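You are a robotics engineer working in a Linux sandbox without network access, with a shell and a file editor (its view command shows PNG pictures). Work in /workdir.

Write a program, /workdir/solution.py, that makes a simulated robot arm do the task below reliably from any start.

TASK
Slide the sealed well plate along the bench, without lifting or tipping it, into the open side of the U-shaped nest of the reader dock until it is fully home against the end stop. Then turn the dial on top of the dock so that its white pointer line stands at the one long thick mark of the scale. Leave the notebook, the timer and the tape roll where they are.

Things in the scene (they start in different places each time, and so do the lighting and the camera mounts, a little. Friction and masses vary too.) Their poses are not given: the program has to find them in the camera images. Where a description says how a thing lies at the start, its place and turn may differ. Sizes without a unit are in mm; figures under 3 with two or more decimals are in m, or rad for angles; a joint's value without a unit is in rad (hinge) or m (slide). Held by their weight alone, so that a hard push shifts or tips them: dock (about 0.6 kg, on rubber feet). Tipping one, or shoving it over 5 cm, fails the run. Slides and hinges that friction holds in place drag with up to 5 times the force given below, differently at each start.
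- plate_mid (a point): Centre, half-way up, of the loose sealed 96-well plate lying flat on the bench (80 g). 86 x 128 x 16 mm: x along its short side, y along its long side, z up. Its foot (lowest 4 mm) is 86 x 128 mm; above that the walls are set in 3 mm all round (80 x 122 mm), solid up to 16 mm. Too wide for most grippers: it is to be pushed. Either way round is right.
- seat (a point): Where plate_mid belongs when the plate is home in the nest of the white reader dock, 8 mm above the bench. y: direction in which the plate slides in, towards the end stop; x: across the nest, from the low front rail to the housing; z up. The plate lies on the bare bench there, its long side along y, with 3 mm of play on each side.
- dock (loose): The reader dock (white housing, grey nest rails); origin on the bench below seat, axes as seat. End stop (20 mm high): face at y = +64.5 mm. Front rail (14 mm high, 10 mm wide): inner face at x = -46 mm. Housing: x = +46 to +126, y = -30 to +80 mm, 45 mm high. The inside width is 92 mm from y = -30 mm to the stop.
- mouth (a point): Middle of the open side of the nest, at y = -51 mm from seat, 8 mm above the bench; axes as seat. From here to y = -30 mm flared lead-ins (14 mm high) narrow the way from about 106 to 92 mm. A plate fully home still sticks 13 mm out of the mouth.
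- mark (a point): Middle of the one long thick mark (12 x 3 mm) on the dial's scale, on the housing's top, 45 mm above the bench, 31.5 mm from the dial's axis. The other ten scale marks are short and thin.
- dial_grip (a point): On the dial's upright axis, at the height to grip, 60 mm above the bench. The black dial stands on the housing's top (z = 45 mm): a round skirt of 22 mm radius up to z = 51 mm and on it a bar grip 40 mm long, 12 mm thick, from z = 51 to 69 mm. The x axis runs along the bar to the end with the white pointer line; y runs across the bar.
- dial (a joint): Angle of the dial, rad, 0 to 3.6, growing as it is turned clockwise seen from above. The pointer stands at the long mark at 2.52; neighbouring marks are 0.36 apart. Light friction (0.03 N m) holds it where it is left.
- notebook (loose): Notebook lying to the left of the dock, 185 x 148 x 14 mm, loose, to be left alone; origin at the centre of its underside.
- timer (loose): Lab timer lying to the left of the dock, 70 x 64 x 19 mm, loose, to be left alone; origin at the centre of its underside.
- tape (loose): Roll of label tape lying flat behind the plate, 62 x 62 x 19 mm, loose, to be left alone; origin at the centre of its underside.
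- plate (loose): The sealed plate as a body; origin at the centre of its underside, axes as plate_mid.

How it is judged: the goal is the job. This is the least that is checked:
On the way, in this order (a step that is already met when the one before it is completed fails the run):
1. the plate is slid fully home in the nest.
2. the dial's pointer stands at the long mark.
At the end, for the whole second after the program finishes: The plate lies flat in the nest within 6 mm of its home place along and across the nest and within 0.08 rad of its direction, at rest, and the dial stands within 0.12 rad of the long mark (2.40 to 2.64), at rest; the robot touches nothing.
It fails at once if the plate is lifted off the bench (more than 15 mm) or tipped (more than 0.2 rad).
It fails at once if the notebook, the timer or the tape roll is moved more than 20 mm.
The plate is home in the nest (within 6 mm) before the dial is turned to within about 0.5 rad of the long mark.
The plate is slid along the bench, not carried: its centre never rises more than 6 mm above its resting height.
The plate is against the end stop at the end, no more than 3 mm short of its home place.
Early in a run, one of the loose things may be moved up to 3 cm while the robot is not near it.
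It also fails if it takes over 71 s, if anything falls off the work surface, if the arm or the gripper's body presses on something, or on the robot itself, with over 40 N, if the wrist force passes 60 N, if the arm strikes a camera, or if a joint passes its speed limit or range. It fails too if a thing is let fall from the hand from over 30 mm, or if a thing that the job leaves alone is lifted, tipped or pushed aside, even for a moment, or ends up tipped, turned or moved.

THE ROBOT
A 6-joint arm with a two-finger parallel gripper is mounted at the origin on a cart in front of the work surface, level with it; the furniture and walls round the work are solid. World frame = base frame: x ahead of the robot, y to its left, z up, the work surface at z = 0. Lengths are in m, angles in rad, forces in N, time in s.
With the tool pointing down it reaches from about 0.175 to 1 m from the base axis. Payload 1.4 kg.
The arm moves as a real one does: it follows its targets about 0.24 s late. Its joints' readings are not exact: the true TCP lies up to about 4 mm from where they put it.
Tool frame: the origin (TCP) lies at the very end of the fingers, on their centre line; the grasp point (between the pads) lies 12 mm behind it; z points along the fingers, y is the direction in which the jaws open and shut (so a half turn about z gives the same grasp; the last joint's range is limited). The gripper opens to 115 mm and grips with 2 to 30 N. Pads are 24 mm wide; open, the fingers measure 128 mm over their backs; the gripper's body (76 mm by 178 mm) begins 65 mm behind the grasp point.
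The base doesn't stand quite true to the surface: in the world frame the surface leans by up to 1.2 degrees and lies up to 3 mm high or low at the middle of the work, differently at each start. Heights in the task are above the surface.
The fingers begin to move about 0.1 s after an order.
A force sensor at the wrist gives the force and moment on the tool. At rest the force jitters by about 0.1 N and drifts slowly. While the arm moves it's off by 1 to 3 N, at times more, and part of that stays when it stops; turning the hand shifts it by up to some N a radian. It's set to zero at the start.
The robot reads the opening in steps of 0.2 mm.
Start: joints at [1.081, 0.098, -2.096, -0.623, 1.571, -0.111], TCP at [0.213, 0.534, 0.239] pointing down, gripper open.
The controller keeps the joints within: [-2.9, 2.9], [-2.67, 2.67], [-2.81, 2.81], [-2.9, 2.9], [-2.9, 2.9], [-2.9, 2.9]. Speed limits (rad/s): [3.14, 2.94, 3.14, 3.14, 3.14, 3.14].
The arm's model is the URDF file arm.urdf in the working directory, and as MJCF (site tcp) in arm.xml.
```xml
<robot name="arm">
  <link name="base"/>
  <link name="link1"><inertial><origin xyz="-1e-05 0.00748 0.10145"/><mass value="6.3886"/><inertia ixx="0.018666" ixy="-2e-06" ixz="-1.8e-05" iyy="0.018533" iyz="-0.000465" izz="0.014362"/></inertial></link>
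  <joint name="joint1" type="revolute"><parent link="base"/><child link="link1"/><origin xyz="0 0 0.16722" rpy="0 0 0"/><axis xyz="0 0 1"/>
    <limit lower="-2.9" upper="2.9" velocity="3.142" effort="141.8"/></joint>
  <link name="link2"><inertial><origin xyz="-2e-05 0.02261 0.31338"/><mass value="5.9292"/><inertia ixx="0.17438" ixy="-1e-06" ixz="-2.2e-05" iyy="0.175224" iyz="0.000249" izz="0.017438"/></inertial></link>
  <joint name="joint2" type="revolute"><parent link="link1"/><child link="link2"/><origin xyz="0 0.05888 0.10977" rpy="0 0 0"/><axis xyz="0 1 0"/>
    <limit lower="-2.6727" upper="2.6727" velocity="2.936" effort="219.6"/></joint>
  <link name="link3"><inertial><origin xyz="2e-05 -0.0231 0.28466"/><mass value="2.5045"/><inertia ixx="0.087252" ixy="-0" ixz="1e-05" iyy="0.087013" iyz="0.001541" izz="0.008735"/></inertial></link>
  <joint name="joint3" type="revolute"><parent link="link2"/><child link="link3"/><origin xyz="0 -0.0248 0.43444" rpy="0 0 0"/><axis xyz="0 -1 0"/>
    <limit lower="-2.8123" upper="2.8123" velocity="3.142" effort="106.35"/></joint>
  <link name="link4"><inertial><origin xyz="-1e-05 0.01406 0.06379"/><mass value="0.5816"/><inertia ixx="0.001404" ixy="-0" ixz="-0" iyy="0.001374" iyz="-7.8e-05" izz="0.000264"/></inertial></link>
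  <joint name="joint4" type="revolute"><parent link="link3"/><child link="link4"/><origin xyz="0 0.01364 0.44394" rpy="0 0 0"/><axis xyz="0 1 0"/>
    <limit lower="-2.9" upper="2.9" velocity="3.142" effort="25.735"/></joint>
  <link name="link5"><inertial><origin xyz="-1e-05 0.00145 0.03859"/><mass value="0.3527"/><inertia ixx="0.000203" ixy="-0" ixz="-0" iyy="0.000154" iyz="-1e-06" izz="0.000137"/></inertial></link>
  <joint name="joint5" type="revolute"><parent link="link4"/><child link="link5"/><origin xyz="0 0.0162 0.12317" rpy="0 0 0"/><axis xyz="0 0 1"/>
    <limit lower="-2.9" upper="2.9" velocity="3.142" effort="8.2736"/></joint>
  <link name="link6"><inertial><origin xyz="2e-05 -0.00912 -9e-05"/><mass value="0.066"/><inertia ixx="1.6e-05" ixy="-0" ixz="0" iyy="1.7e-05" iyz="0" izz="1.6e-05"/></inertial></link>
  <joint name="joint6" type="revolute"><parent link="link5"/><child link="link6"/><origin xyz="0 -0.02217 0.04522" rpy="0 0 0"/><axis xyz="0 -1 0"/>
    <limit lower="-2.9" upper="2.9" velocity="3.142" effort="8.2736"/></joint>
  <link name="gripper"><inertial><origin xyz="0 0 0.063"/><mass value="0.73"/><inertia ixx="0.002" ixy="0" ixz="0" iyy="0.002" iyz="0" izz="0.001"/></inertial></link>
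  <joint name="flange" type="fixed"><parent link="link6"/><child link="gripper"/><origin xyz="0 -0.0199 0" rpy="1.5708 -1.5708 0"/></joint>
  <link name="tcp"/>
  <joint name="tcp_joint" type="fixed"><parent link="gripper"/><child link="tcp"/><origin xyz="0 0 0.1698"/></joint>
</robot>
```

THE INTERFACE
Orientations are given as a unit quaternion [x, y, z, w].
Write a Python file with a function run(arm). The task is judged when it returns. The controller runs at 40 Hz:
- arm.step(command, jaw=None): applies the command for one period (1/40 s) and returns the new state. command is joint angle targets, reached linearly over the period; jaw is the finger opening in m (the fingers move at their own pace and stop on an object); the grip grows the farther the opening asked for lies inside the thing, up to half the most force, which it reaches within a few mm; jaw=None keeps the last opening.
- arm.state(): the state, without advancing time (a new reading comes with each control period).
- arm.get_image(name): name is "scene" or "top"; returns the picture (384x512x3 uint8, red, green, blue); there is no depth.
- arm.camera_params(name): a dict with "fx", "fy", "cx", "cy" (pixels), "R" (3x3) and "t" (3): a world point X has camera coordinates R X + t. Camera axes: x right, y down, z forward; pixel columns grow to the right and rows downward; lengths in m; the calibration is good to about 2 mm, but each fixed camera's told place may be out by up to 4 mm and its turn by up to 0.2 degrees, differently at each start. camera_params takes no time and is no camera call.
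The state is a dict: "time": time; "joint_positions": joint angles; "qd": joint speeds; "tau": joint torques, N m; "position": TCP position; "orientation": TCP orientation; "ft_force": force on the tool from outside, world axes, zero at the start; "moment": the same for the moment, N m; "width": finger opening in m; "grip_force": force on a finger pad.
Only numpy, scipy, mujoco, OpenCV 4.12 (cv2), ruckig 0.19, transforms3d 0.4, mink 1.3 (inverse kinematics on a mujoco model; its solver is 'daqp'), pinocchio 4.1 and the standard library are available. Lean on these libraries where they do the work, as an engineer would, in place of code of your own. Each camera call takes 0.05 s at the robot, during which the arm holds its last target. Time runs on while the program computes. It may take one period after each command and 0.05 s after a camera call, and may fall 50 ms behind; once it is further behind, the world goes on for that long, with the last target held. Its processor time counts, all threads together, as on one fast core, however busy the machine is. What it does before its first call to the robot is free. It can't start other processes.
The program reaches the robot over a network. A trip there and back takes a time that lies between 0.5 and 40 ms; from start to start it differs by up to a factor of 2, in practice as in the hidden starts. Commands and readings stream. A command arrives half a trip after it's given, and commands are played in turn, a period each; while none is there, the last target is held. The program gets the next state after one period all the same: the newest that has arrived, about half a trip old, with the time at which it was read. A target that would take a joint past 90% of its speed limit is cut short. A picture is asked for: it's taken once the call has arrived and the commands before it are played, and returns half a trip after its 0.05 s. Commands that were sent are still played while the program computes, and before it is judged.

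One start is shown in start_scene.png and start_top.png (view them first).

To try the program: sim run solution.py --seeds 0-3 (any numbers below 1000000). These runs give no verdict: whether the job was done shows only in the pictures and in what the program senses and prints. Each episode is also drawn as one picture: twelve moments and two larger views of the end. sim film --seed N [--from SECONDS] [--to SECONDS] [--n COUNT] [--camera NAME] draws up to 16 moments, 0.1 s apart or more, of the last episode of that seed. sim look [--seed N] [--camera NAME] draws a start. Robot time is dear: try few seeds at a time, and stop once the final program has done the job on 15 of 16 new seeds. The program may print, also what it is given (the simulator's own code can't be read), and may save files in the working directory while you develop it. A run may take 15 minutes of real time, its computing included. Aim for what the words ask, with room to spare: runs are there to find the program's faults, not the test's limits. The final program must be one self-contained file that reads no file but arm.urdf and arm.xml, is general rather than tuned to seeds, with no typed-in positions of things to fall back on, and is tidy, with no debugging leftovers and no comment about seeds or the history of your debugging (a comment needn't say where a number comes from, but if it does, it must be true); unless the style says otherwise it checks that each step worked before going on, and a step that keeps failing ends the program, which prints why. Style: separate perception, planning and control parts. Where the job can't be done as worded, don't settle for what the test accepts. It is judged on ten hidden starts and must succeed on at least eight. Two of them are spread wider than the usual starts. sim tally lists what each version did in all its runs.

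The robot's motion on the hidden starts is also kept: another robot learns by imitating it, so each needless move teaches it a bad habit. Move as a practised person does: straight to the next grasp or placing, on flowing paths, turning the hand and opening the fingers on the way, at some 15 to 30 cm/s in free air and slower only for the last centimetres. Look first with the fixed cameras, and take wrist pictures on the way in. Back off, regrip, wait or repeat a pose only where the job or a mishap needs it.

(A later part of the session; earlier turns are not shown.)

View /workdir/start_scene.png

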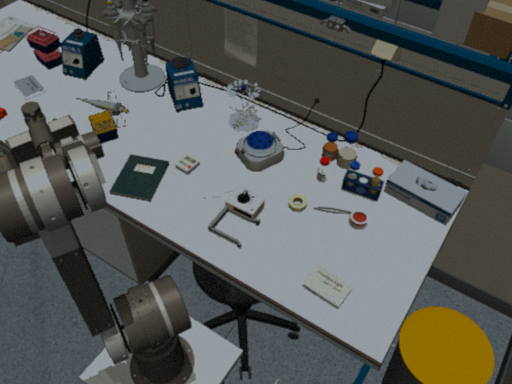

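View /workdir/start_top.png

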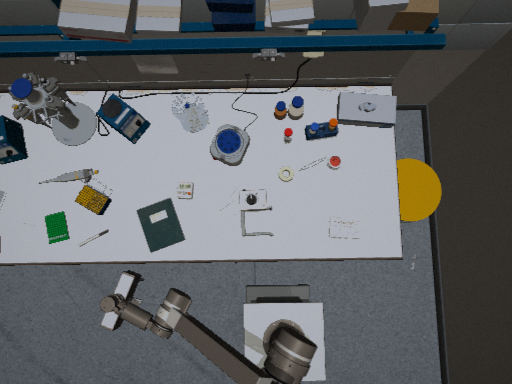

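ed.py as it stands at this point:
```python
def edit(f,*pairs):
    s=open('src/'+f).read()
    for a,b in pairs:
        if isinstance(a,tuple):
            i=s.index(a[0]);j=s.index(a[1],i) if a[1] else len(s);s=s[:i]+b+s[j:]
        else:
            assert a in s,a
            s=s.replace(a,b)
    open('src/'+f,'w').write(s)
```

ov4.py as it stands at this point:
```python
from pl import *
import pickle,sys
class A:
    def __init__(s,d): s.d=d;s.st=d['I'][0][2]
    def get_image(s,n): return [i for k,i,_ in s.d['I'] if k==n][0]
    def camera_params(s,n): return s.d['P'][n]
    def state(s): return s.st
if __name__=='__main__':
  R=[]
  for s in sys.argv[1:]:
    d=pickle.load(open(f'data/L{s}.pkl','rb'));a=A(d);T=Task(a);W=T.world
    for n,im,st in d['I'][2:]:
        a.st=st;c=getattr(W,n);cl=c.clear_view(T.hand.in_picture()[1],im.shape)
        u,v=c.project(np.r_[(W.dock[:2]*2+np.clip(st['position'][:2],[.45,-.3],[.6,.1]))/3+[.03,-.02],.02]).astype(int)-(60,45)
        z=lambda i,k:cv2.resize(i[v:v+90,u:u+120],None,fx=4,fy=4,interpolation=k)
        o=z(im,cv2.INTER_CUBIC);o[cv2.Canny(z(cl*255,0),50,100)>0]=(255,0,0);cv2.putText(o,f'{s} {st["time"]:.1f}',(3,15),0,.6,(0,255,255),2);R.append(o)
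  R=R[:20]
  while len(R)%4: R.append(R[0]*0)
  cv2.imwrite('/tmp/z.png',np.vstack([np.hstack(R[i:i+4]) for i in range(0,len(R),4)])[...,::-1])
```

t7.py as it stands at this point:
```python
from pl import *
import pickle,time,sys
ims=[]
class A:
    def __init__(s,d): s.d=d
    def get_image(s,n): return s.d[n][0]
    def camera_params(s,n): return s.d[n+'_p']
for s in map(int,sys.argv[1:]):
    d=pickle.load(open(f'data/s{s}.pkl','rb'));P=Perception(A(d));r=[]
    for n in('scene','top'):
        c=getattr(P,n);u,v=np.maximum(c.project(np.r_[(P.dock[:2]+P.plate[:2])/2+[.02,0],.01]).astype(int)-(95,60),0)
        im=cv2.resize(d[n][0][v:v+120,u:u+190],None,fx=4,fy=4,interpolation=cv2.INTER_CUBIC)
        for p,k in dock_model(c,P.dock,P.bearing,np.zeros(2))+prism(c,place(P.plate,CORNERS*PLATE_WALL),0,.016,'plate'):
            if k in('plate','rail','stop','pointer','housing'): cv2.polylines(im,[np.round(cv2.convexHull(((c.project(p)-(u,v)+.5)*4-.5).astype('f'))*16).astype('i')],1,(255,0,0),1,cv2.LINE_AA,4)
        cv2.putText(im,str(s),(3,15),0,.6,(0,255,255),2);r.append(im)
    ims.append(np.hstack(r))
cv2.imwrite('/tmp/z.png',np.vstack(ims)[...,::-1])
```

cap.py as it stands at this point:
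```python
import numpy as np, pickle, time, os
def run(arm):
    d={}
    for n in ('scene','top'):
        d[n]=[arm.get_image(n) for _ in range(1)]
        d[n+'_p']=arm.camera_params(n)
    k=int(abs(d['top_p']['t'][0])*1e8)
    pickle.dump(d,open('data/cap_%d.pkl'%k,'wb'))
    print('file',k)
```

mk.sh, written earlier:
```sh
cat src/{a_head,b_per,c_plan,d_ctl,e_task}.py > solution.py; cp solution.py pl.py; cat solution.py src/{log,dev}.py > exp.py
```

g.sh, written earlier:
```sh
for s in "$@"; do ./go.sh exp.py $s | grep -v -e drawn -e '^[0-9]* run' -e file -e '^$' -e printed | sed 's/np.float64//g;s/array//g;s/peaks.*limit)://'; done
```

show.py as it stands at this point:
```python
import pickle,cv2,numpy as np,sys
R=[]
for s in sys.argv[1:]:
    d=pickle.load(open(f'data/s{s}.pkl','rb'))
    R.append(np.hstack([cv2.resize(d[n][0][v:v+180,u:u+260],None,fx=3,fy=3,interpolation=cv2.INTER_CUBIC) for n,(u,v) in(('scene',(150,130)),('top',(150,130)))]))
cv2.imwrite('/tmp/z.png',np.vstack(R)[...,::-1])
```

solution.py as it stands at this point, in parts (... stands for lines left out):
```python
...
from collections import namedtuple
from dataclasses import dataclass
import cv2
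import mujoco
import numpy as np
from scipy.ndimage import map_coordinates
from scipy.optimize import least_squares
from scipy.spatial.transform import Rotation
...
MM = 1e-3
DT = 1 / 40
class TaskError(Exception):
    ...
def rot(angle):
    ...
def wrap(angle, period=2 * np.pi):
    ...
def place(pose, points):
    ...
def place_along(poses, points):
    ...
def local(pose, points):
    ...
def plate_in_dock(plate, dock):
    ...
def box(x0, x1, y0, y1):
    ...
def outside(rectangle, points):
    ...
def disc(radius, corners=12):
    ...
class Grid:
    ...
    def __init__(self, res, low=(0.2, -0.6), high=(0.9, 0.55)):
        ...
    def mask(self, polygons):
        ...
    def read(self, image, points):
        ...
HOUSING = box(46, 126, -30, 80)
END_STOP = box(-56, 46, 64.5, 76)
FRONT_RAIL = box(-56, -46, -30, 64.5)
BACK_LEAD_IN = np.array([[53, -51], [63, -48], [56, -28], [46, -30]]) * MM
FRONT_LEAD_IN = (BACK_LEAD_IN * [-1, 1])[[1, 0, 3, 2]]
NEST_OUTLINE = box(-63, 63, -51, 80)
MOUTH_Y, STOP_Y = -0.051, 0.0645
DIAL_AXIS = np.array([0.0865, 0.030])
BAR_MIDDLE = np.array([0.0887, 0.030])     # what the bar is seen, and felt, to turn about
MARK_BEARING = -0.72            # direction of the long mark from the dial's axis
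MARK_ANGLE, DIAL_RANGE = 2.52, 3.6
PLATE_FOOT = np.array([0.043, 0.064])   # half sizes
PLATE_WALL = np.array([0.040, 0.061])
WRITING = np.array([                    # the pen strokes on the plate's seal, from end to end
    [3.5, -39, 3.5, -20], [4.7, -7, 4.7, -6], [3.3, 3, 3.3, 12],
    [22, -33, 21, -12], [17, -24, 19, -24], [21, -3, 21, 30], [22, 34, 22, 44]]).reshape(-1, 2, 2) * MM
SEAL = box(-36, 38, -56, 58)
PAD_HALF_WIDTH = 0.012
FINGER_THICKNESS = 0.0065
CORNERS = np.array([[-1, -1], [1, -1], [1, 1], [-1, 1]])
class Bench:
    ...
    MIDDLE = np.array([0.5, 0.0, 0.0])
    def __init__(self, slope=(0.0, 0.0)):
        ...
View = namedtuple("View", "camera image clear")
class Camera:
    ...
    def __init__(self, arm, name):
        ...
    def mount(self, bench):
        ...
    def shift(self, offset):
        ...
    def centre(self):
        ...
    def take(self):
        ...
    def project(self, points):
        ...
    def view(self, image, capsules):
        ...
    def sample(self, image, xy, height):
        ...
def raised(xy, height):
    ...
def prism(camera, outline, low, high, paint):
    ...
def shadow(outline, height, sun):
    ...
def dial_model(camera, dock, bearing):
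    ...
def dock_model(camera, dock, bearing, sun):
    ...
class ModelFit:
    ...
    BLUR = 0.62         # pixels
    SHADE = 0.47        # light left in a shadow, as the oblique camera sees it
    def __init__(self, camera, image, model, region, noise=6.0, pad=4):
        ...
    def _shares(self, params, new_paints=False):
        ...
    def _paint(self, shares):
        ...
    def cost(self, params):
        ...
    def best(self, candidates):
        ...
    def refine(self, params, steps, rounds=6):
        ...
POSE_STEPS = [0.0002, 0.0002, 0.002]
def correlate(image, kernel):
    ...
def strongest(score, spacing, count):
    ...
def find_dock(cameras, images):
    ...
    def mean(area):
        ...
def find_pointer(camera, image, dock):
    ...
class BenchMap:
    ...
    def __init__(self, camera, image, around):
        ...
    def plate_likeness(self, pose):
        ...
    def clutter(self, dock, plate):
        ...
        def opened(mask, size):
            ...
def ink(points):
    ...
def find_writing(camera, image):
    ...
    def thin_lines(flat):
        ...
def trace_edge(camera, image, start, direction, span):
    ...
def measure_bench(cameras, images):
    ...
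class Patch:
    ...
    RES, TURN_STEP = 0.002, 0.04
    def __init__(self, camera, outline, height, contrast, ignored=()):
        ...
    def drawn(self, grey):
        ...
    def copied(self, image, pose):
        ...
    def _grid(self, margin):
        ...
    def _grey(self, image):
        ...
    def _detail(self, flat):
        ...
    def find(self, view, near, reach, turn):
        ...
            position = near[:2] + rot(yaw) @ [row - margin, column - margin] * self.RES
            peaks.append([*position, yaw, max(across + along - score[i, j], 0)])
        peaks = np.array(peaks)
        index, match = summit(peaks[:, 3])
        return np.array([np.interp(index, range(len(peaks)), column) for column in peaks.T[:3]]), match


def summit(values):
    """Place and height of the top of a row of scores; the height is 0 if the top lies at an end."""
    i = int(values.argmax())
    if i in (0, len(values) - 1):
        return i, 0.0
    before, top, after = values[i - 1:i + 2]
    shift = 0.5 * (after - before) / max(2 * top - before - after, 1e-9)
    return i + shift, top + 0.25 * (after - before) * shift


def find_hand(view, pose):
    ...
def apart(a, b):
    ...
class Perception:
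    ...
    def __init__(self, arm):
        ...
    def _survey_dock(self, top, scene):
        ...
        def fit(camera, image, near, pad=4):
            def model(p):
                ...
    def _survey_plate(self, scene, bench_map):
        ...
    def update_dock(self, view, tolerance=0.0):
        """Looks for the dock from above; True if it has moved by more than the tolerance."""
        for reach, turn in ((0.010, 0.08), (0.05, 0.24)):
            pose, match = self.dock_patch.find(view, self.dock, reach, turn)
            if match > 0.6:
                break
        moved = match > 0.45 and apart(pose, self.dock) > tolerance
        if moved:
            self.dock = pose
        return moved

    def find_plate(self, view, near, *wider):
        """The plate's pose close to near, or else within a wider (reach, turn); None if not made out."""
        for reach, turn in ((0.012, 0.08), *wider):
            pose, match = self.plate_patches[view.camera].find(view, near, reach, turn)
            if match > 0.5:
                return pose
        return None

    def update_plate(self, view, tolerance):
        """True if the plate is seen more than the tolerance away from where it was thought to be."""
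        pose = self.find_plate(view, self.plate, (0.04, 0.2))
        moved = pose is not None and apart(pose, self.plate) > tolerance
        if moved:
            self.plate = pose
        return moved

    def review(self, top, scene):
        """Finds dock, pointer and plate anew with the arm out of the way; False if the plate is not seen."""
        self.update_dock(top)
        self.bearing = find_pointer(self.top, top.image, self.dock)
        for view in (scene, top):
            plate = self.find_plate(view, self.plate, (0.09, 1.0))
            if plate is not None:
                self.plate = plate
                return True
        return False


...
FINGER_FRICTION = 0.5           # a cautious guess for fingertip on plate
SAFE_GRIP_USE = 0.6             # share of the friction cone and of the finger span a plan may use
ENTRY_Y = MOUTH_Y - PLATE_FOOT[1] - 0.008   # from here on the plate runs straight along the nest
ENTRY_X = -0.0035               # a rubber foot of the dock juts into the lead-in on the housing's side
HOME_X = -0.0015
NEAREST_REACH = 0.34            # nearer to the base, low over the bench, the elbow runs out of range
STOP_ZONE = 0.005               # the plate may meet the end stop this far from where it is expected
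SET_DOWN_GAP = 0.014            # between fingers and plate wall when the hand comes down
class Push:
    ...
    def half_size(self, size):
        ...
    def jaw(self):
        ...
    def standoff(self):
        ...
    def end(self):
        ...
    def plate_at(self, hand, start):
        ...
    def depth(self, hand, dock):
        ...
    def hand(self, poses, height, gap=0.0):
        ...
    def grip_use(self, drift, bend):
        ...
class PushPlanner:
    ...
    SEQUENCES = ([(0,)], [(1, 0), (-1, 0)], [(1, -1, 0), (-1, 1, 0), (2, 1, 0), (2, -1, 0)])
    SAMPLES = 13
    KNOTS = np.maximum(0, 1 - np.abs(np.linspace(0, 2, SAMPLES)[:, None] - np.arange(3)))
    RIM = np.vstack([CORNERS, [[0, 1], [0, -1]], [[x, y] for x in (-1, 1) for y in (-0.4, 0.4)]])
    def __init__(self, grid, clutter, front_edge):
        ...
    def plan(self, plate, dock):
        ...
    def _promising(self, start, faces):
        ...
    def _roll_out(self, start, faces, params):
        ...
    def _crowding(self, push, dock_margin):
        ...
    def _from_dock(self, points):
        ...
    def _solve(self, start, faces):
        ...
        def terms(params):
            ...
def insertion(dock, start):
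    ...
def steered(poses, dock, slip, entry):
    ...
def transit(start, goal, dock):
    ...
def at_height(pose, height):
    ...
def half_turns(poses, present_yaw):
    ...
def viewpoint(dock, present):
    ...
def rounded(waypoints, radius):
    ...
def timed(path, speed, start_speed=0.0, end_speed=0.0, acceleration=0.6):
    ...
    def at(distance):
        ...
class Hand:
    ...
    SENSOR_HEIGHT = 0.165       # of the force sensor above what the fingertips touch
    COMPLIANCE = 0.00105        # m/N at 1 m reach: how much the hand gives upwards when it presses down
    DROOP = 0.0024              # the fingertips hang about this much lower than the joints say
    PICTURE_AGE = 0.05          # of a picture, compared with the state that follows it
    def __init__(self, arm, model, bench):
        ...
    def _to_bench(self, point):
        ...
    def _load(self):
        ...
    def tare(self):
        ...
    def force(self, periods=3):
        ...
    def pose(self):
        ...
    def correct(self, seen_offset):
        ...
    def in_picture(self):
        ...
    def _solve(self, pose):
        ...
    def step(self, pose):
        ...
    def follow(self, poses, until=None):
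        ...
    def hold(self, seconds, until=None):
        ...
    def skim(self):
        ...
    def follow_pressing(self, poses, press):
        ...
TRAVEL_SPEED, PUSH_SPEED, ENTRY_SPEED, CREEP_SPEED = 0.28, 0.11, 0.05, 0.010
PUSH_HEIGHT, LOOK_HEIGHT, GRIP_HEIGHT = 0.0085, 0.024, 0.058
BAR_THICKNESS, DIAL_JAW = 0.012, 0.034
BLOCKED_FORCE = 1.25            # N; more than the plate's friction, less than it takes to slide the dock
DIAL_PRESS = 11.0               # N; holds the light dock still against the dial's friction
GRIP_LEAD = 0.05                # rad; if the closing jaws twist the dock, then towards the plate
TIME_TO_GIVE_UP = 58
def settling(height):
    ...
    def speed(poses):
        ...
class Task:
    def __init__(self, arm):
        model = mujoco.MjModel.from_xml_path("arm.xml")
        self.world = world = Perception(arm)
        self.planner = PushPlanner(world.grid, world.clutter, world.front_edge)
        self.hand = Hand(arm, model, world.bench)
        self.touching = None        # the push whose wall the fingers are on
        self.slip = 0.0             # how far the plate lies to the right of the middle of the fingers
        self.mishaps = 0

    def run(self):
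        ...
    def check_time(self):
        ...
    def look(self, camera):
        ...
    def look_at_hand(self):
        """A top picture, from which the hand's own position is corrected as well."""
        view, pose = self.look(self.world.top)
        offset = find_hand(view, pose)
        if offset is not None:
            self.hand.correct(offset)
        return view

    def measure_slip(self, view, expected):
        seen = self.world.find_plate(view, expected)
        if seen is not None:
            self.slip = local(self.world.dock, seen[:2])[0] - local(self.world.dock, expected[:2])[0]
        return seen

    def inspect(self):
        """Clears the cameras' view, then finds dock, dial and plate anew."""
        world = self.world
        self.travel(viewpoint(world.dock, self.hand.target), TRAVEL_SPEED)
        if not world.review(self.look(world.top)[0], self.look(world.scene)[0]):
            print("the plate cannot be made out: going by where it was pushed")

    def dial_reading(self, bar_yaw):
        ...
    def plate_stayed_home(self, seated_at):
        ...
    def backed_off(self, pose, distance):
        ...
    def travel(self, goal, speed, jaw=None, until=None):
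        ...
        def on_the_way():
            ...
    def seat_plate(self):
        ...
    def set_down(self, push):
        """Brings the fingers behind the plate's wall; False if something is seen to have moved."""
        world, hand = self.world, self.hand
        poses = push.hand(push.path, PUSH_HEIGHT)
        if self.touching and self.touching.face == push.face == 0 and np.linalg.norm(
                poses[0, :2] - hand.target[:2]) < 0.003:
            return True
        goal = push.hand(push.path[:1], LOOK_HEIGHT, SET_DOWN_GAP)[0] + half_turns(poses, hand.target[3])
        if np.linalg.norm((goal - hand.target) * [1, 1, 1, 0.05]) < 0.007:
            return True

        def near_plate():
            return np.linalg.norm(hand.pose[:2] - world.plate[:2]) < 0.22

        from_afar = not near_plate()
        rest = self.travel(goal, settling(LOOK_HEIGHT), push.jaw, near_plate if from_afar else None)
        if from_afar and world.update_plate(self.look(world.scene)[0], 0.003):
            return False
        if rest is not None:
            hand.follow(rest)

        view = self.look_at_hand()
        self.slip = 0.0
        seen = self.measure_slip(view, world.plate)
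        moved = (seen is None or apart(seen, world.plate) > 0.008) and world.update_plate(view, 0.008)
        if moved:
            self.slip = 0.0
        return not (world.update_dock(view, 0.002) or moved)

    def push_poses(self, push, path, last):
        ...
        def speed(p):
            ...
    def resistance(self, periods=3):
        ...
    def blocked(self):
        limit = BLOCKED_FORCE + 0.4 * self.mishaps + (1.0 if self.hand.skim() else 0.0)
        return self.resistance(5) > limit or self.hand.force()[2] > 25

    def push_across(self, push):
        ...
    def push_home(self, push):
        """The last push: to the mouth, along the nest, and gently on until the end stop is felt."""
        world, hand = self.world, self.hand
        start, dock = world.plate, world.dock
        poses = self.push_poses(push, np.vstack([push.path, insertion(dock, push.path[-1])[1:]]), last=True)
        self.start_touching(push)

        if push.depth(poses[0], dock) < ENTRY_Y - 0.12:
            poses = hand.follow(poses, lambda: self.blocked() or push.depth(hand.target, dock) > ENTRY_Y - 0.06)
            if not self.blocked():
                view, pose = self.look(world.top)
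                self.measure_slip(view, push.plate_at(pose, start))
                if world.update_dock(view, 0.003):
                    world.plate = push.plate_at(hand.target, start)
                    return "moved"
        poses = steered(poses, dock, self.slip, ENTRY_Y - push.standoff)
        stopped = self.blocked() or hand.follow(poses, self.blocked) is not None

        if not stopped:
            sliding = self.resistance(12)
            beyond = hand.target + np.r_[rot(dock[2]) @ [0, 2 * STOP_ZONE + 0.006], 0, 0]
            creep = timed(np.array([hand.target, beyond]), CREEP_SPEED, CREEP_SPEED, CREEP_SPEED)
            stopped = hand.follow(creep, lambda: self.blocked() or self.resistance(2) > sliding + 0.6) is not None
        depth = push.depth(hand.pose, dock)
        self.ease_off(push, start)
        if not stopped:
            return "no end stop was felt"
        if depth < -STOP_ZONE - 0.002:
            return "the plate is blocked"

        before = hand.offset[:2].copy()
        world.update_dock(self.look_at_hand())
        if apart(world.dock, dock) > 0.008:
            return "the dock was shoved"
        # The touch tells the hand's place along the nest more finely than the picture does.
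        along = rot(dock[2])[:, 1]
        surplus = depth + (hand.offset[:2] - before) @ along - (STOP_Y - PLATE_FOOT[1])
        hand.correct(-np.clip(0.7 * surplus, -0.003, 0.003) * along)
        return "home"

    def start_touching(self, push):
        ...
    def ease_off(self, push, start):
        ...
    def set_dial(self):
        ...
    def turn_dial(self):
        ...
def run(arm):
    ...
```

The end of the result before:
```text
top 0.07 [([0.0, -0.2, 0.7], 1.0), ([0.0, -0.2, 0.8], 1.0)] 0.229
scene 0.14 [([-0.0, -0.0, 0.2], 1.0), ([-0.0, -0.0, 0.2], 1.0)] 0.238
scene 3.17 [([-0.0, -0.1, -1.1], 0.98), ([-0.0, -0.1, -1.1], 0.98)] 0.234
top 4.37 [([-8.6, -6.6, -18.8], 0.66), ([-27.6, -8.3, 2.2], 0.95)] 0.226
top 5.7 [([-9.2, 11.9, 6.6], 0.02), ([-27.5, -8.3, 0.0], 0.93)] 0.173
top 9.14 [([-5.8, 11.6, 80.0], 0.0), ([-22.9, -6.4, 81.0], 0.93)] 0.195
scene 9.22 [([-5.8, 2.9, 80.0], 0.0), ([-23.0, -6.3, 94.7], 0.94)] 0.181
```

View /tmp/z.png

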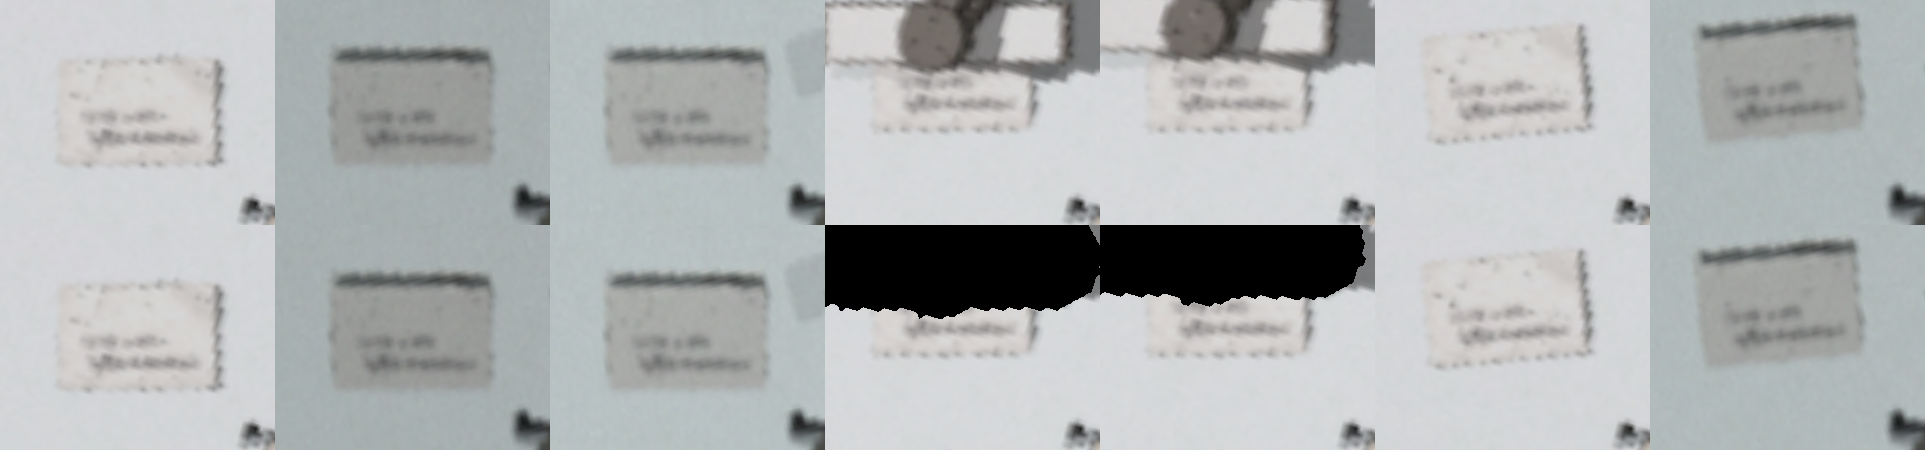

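```bash
cd /workdir && cat > e1.py <<'E'
from ed import edit
edit('b_per.py',
("\n\ndef summit(",'''
    def search(self, view, near, ranges, least):
        """Widens the search over ranges of (reach, turn) until a match is convincing; None if all are poor."""
        best = None
        for reach, turn in ranges:
            pose, match = self.find(view, near, reach, turn)
            if match > least:
                best, least = pose, match + 0.08
            if match > 0.8:
                break
        return best


def summit('''),
(("        for reach, turn in ((0.010, 0.08), (0.05","        if moved:\n            self.dock"),'''        pose = self.dock_patch.search(view, self.dock, [(0.010, 0.08), (0.05, 0.24)], 0.45)
        moved = pose is not None and apart(pose, self.dock) > tolerance
'''),
(("        for reach, turn in ((0.012, 0.08), *wider)","    def review"),'''        return self.plate_patches[view.camera].search(view, near, [(0.012, 0.08), *wider], 0.5)

    def relocate_plate(self, view):
        """The plate's pose, allowing for it having been nudged; None if not made out."""
        return self.find_plate(view, self.plate, (0.04, 0.12))

    def update_plate(self, seen, tolerance):
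        """True if the plate was seen more than the tolerance away from where it was thought to be."""
        moved = seen is not None and apart(seen, self.plate) > tolerance
        if moved:
            self.plate = seen
        return moved

'''))
edit('e_task.py',
(("    def measure_slip","    def inspect"),'''    def note_slip(self, seen, expected):
        if seen is not None:
            self.slip = local(self.world.dock, seen[:2])[0] - local(self.world.dock, expected[:2])[0]

'''),
("world.update_plate(self.look(world.scene)[0], 0.003)","world.update_plate(world.relocate_plate(self.look(world.scene)[0]), 0.003)"),
(("        self.slip = 0.0\n        seen =","        return not (world.update_dock"),'''        seen = world.relocate_plate(view)
        if seen is None:
            seen = world.relocate_plate(self.look(world.scene)[0])
        moved = world.update_plate(seen, 0.008)
        self.slip = 0.0
        self.note_slip(seen, world.plate)
'''),
("                self.measure_slip(view, push.plate_at(pose, start))\n","                expected = push.plate_at(pose, start)\n                self.note_slip(world.find_plate(view, expected), expected)\n"),
("self.hand.force()[2] > 25","self.hand.force()[2] > 15"))
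E
python e1.py; bash mk.sh; python -m pyflakes solution.py; bash g.sh 101 14| grep -v -e '^    0 find' -e update_dock
```

```text
seed 101: ran (21.44 s, 1.47 s of it while the program computed)
   {'wrist_N': 15.2, 'joint_speed': 0.44}
    dock [0.487 0.14  0.025] -0.19
    0 plan ([0.003, -0.155, 0.283], [-1, 0])
    2.97 find ('scene', 'plate', 0.012, [-0.1, -0.1, -0.4], 0.99)
    4.17 find_hand [-0.3  0.6]
    4.17 find ('top', 'plate', 0.012, [-8.6, -6.6, -18.8], 0.66)
    4.17 find ('top', 'plate', 0.04, [-27.6, -8.3, 2.1], 0.95)
    4.17 find ('top', 'dock', 0.01, [-0.1, 0.1, -0.6], 0.99)
    4.17 plan ([-0.021, -0.171, 0.285], [-1, 0])
    5.3 find_hand [ 1.2 -0.6]
    5.3 find ('top', 'plate', 0.012, [0.1, -0.2, 0.3], 0.9)
    5.3 find ('top', 'dock', 0.01, [-0.1, -0.0, 0.1], 1.0)
    8.85 find_hand [-1.5 -0.3]
    8.85 find ('top', 'plate', 0.012, [-4.1, -2.0, -1.8], 0.67)
    8.85 find ('top', 'plate', 0.04, [-4.1, -2.0, -2.0], 0.66)
    8.85 find ('top', 'dock', 0.01, [-0.1, -0.0, 0.0], 1.0)
    13.2 ease_off (([ 2.3,  0.6, -0. ]), ([-0.0006, -0.0003, -0.0024]))
    13.2 find_hand [-0.6 -0.3]
    13.2 find ('top', 'dock', 0.01, [-0.4, 0.6, -5.1], 0.94)
    19.77 find ('top', 'dock', 0.01, [-0.1, -0.6, 0.2], 0.94)
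    19.77 find ('scene', 'plate', 0.012, [-4.9, -1.2, 0.4], 0.68)
    19.77 find ('scene', 'plate', 0.09, [-5.0, -1.3, 1.0], 0.69)
    19.77 inspect (([-2.2, -0.7,  5.3]), (-0.054))
    done: plate -0.7 mm along, -2.2 mm across and +0.005 rad from home; dial at 2.51 rad
seed 14: ran (22.23 s, 1.26 s of it while the program computed)
   {'wrist_N': 12.6, 'joint_speed': 0.49}
    dock [0.458 0.015 0.139] 0.34
    0 plan ([-0.078, -0.255, 0.019], [-1, 0])
    3.27 find ('scene', 'plate', 0.012, [0.0, 0.0, 1.9], 0.98)
    4.57 find_hand [-0.3  1.5]
    4.57 find ('top', 'plate', 0.012, [1.2, 0.4, -5.8], 0.52)
    4.57 find ('top', 'plate', 0.04, [-17.4, -21.8, 8.8], 0.53)
    4.57 find ('top', 'dock', 0.01, [-9.7, 8.8, -31.6], 0.01)
    4.57 find ('top', 'dock', 0.05, [-14.0, 6.1, 8.0], 0.9)
    4.57 plan ([-0.066, -0.261, 0.011], [-1, 0])
    8.72 find_hand [ 0.3 -0.3]
    8.72 find ('top', 'plate', 0.012, [-4.0, 1.2, 6.7], 0.36)
    8.72 find ('top', 'plate', 0.04, [12.5, 19.8, -33.6], 0.36)
    8.72 find ('scene', 'plate', 0.012, [-12.9, -11.0, -80.0], 0.0)
    8.72 find ('scene', 'plate', 0.04, [-36.2, -31.4, 22.4], 0.11)
    8.72 find ('top', 'dock', 0.01, [-0.0, -0.6, 5.6], 0.89)
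    10.47 find ('top', 'plate', 0.012, [-3.4, 3.8, -19.1], 0.51)
    10.47 find ('top', 'dock', 0.01, [-0.0, -0.6, 5.2], 0.89)
    13.93 ease_off (([ 1.9, -2. , -0.2]), ([ 0.    ,  0.0012, -0.0024]))
    13.93 find_hand [-0.9  2.7]
    13.93 find ('top', 'dock', 0.01, [-0.5, 0.7, -5.2], 0.84)
    20.56 find ('top', 'dock', 0.01, [0.0, 0.4, -5.2], 0.88)
    20.56 find ('scene', 'plate', 0.012, [-3.5, 2.9, -13.3], 0.67)
    20.56 find ('scene', 'plate', 0.09, [-3.5, 2.9, -14.1], 0.67)
    20.56 inspect (([-1.1, -0.2, -3.1]), (-0.065))
    done: plate -0.2 mm along, -1.1 mm across and -0.003 rad from home; dial at 2.51 rad
```

```bash
cd /workdir && cat > t27.py <<'E'
from ov4 import *
import copy
for s in (0,1,2,3,4,6,7,9,10,11,14,15,17,25,46,52,56,57,101):
    d=pickle.load(open(f'data/L{s}.pkl','rb'));a=A(d)
    try:T=Task(a)
    except Exception as e: print(s,e);continue
    W=T.world;pt=W.plate_patches[W.top];ps=copy.copy(pt);ps.pattern=W.plate_patches[W.scene].pattern;pb=copy.copy(pt);pb.pattern=(pt.pattern+ps.pattern)/2
    for n,im,st in d['I'][2:]:
        if n!='top':continue
        a.st=st;a.get_image=lambda n:im;v,h=T.look(W.top)
        if not .018<h[2]<.055: continue
        face=st['width']>.07
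        C=[np.r_[place(np.r_[h[:2],h[3]+k],[0,(.052 if face else .073)+.014]),W.plate[2]+wrap(h[3]+face*np.pi/2-W.plate[2],np.pi)] for k in(0,np.pi)]
        near=max(C,key=lambda c:pb.find(v,c,.04,.12)[1]);tp=pb.find(v,near,.04,.12)[0];o=[]
        for p in(pt,ps,pb):
            m=p.find(v,tp,.006,.08)[1]
            al=max(p.find(v,np.r_[place(tp,[x,y]),tp[2]],.012,.12)[1] for x in(-.024,0,.024) for y in (-.024,0,.024) if x or y)
            o.append('%.2f/%.2f'%(m,al))
        print(s,round(st['time'],1),int(face),o,(plate_in_dock(tp,near)*1e3).round())
E
OMP_NUM_THREADS=1 python t27.py
```

```text
0 4.4 1 ['0.18/0.17', '0.19/0.14', '0.19/0.17'] [-21.  -6.  58.]
0 9.0 0 ['0.86/0.64', '0.75/0.62', '0.85/0.68'] [  0.  -3. -29.]
1 5.5 0 ['0.72/0.56', '0.58/0.53', '0.68/0.54'] [ 3. -3. -9.]
2 4.8 0 ['0.99/0.59', '0.89/0.56', '0.96/0.59'] [ 3. -2. -1.]
3 4.8 1 ['0.99/0.56', '0.71/0.54', '0.91/0.62'] [ 2. -2. -9.]
3 9.0 0 ['0.64/0.52', '0.53/0.58', '0.64/0.60'] [ -3.  -4. -23.]
4 4.5 1 ['0.20/0.22', '0.22/0.13', '0.22/0.11'] [31.  3. 19.]
4 8.5 0 ['0.70/0.55', '0.69/0.51', '0.73/0.53'] [ -5.  -0. -29.]
6 5.3 0 ['0.96/0.50', '0.79/0.43', '0.90/0.49'] [ 2. -0.  0.]
7 4.6 1 ['0.83/0.48', '0.64/0.49', '0.78/0.51'] [ 0. -3. 13.]
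7 8.8 0 ['0.66/0.48', '0.63/0.46', '0.69/0.49'] [ -0.  -4. -27.]
9 5.0 1 ['0.00/0.41', '0.41/0.32', '0.43/0.35'] [-16. -23. -69.]
9 9.7 0 ['0.79/0.55', '0.68/0.60', '0.76/0.63'] [  3.   0. -38.]
10 5.4 0 ['0.51/0.36', '0.40/0.36', '0.48/0.36'] [ 0. -4.  3.]
11 4.8 0 ['0.96/0.44', '0.93/0.42', '0.96/0.44'] [ 0. -3. -2.]
14 4.6 1 ['0.54/0.53', '0.50/0.50', '0.55/0.54'] [ 0. -4. -3.]
14 8.8 0 ['0.36/0.37', '0.36/0.35', '0.38/0.36'] [-5.  0. 25.]
15 5.7 0 ['0.50/0.28', '0.41/0.28', '0.48/0.27'] [ 2. -3. -1.]
17 5.4 0 ['0.98/0.53', '0.75/0.42', '0.92/0.43'] [ 1. -2. -0.]
25 5.3 0 ['0.88/0.52', '0.74/0.57', '0.83/0.36'] [ 0. -4. 10.]
25 6.4 0 ['0.86/0.61', '0.73/0.54', '0.82/0.60'] [-3. -7.  8.]
46 4.9 1 ['0.60/0.49', '0.37/0.42', '0.51/0.45'] [-0. -3. 13.]
46 9.1 0 ['0.57/0.43', '0.49/0.36', '0.56/0.38'] [ -3.  -8. -34.]
46 23.0 0 ['0.64/0.48', '0.48/0.42', '0.60/0.45'] [ 1. -4. 15.]
52 5.5 1 ['0.74/0.74', '0.61/0.61', '0.72/0.68'] [2. 1. 4.]
52 10.9 0 ['0.92/0.56', '0.86/0.51', '0.92/0.55'] [-4. -3. 10.]
56 5.6 0 ['0.71/0.49', '0.61/0.45', '0.69/0.47'] [  1.  -3. -20.]
57 5.1 1 ['0.71/0.58', '0.62/0.57', '0.68/0.61'] [-1. -3. -3.]
57 10.1 0 ['0.86/0.69', '0.80/0.57', '0.88/0.62'] [ -2.  -8. -26.]
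101 4.2 1 ['0.95/0.64', '0.85/0.59', '0.93/0.61'] [-27. -11.   4.]
101 5.4 1 ['0.90/0.57', '0.78/0.51', '0.88/0.58'] [-1. -0.  3.]
101 8.9 0 ['0.67/0.54', '0.55/0.38', '0.65/0.41'] [ -1.  -4. -20.]
```

```bash
cd /workdir && cat > e1.py <<'E'
from ed import edit
edit('b_per.py',
(("    def search(","\n\ndef summit("),'''    def search(self, view, near, stages):
        """Widens the search in stages (reach, turn, least match) until a match is convincing; None if all are poor."""
        best, to_beat = None, 0.0
        for reach, turn, least in stages:
            pose, match = self.find(view, near, reach, turn)
            if match > max(least, to_beat):
                best, to_beat = pose, match + 0.08
            if match > 0.8:
                break
        return best
'''),
("[(0.010, 0.08), (0.05, 0.24)], 0.45)","[(0.010, 0.08, 0.45), (0.05, 0.24, 0.5)])"),
("[(0.012, 0.08), *wider], 0.5)","[(0.012, 0.08, 0.5), *wider])"),
("or else within a wider (reach, turn); None","or else in a wider stage of search; None"),
("(0.04, 0.12))","(0.04, 0.12, 0.65))"),("(0.09, 1.0))","(0.09, 1.0, 0.55))"))
E
python e1.py; bash mk.sh; python -m pyflakes solution.py; awk 'length>120' solution.py; md5sum solution.py; sim run solution.py --seeds 104-107 | grep -v -e printed -e '^[0-9]* run'
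```

```text
a9bc1513d96712a58db3b46f948daae2  solution.py
seed 104: ran (20.51 s, 1.3 s of it while the program computed)
  peaks (forces smoothed over 0.04 s; joint_speed as a share of its limit): {'wrist_N': 13.55, 'joint_speed': 0.44}
    done: plate -0.6 mm along, -0.4 mm across and +0.005 rad from home; dial at 2.50 rad
seed 105: ran (20.2 s, 1.05 s of it while the program computed)
  peaks (forces smoothed over 0.04 s; joint_speed as a share of its limit): {'wrist_N': 16.59, 'joint_speed': 0.44}
    done: plate -0.6 mm along, -0.6 mm across and -0.004 rad from home; dial at 2.51 rad
seed 106: ran (20.06 s, 2.57 s of it while the program computed)
  peaks (forces smoothed over 0.04 s; joint_speed as a share of its limit): {'wrist_N': 0.89, 'joint_speed': 0.29}
    the push ended early (no end stop was felt)
    stopped: no clear way to push the plate to the nest
seed 107: ran (20.48 s, 1.07 s of it while the program computed)
  peaks (forces smoothed over 0.04 s; joint_speed as a share of its limit): {'wrist_N': 16.31, 'joint_speed': 0.4}
    done: plate +0.5 mm along, -0.3 mm across and -0.002 rad from home; dial at 2.51 rad
seed 104 drawn, picture: /workdir/pics/film_116_104.png
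seed 105 drawn, picture: /workdir/pics/film_116_105.png
seed 106 drawn, picture: /workdir/pics/film_116_106.png
seed 107 drawn, picture: /workdir/pics/film_116_107.png
```

View /workdir/pics/film_116_106.png

```bash
cd /workdir && bash g.sh 106| grep -v -e update_dock
```

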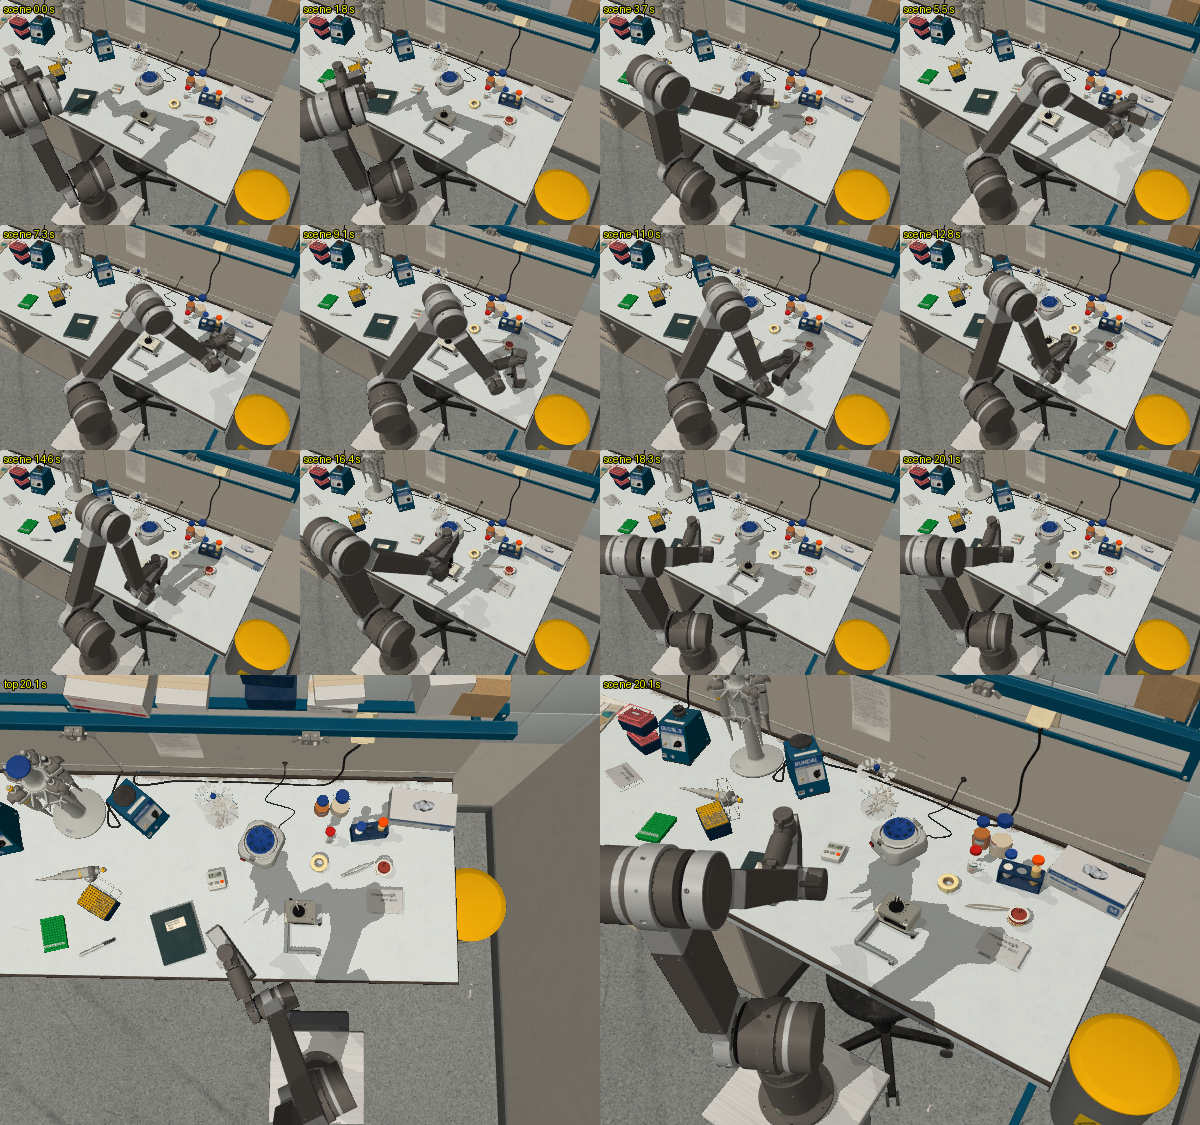

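```text
seed 106: ran (19.45 s, 1.96 s of it while the program computed)
   {'wrist_N': 0.89, 'joint_speed': 0.29}
    0 find ('scene', 'plate', 0.012, [0.2, 2.7, -17.0], 0.7)
    0 find ('scene', 'plate', 0.012, [2.3, -2.6, 97.1], 0.55)
    0 find ('scene', 'plate', 0.012, [0.8, 10.6, 18.7], 0.52)
    0 find ('scene', 'plate', 0.012, [0.5, 3.4, -22.9], 0.52)
    0 find ('scene', 'plate', 0.012, [3.6, -5.7, 52.7], 0.49)
    0 find ('scene', 'plate', 0.012, [3.4, -4.4, 120.0], 0.0)
    dock [0.464 0.061 0.017] 0.53
    0 plan ([0.139, -0.383, 1.537], [0])
    4.1 find ('scene', 'plate', 0.012, [-0.0, 0.4, -4.7], 0.93)
    5.41 find_hand [-0.3 -6. ]
    5.41 find ('top', 'plate', 0.012, [11.1, -3.1, 80.0], 0.0)
    5.41 find ('top', 'plate', 0.04, [11.0, -4.5, 120.0], 0.0)
    5.41 find ('scene', 'plate', 0.012, [-0.1, 1.9, -0.4], 0.77)
    5.41 find ('scene', 'plate', 0.04, [-0.1, 1.9, -0.5], 0.77)
    5.41 find ('top', 'dock', 0.01, [5.9, 1.8, -12.5], 0.16)
    5.41 find ('top', 'dock', 0.05, [5.3, -24.7, 2.2], 0.82)
    5.41 plan ([0.133, -0.359, 1.535], [0])
    10.56 find ('top', 'plate', 0.012, [-0.1, -6.3, -80.0], 0.0)
    10.56 find ('top', 'dock', 0.01, [-0.1, -0.1, 0.1], 0.82)
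    15.14 ease_off (([0.4, 8.4, 0. ]), ([-0.0003, -0.006 , -0.0024]))
    the push ended early (no end stop was felt)
    17.24 find ('top', 'dock', 0.01, [0.3, -0.2, 2.8], 0.82)
    17.24 find ('scene', 'plate', 0.012, [-2.3, -0.5, 2.3], 0.19)
    17.24 find ('scene', 'plate', 0.09, [33.0, 1.8, -59.4], 0.53)
    17.24 find ('top', 'plate', 0.012, [1.4, 9.3, -20.4], 0.14)
    17.24 find ('top', 'plate', 0.09, [22.9, -13.5, -66.4], 0.64)
    17.24 inspect (([ 22.9,  -5. , -69.2]), (1.273))
    stopped no clear way to push the plate to the nest
```

```bash
cd /workdir && python - <<'E'
import pickle
d=pickle.load(open('data/L106.pkl','rb'))
pickle.dump(dict(top=[d['I'][0][1]],scene=[d['I'][1][1]],top_p=d['P']['top'],scene_p=d['P']['scene']),open('data/s60.pkl','wb'))
E
python t7.py 60 23 44
```

View /tmp/z.png

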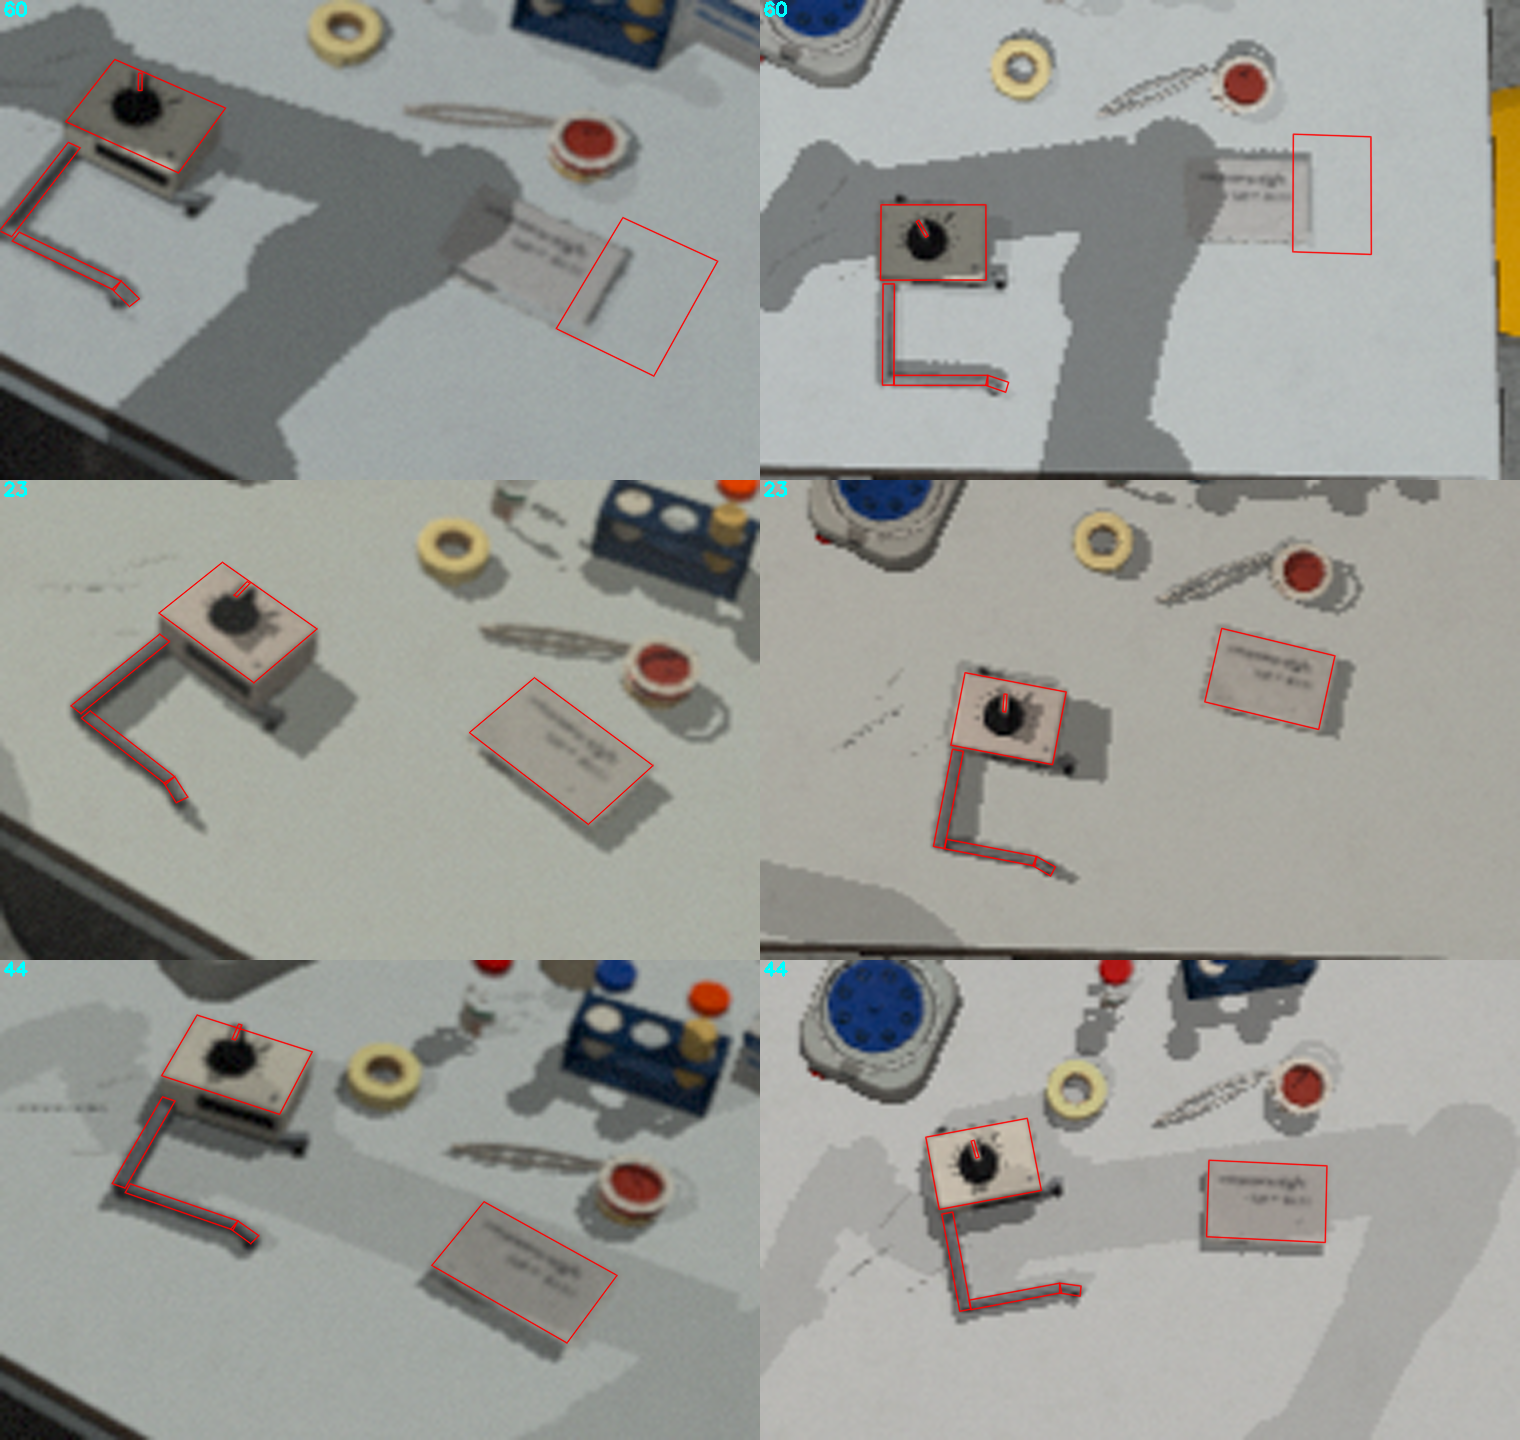

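```bash
cd /workdir && sim run cap.py --seeds 200-279 > log.txt; python - <<'F'
import re,os
t=open('log.txt').read();n=0
for b in re.split(r'(?m)^(?=seed \d)',t):
    m=re.search(r'seed (\d+):.*?file (\d+)',b,re.S)
    if m: os.rename(f'data/cap_{m[2]}.pkl',f'data/s{int(m[1])-200+61}.pkl');n+=1
print(n,t[-300:])
F
cat > t28.py <<'E'
from pl import *
import pickle
class A:
    def __init__(s,d): s.d=d
    def get_image(s,n): return s.d[n][0]
    def camera_params(s,n): return s.d[n+'_p']
out={};T=[];g=Grid(0.002,(-.08,-.1),(.08,.1));h=Grid(0.0025,(-.07,-.1),(.13,.15))
for s in range(141):
    d=pickle.load(open(f'data/s{s}.pkl','rb'))
    try:P=Perception(A(d))
    except TaskError as e: print(s,e);continue
    out[s]=dict(dock=P.dock,plate=P.plate,bearing=P.bearing,cams=[(c.R,c.t) for c in(P.top,P.scene)])
    if s>60:
        im=np.hstack([P.scene.sample(d['scene'][0],place(P.plate,g.xy),.016),P.top.sample(d['top'][0],place(P.dock,h.xy),.03)]);cv2.putText(im,str(s),(0,10),0,.4,(255,0,0));T.append(im)
pickle.dump(out,open('ref2.pkl','wb'))
while len(T)%8:T.append(T[0]*0)
cv2.imwrite('/tmp/z.png',np.vstack([np.hstack(T[i:i+8]) for i in range(0,len(T),8)])[...,::-1])
E
OMP_NUM_THREADS=1 python t28.py
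```

View /tmp/z.png

```text
80  smoothed over 0.04 s; joint_speed as a share of its limit): {'wrist_N': 0.03, 'joint_speed': 0.0}
  printed:
    file 11744896
seed 279: ran (1.46 s)
  peaks (forces smoothed over 0.04 s; joint_speed as a share of its limit): {'wrist_N': 0.03, 'joint_speed': 0.0}
  printed:
    file 9524471
80 run
```

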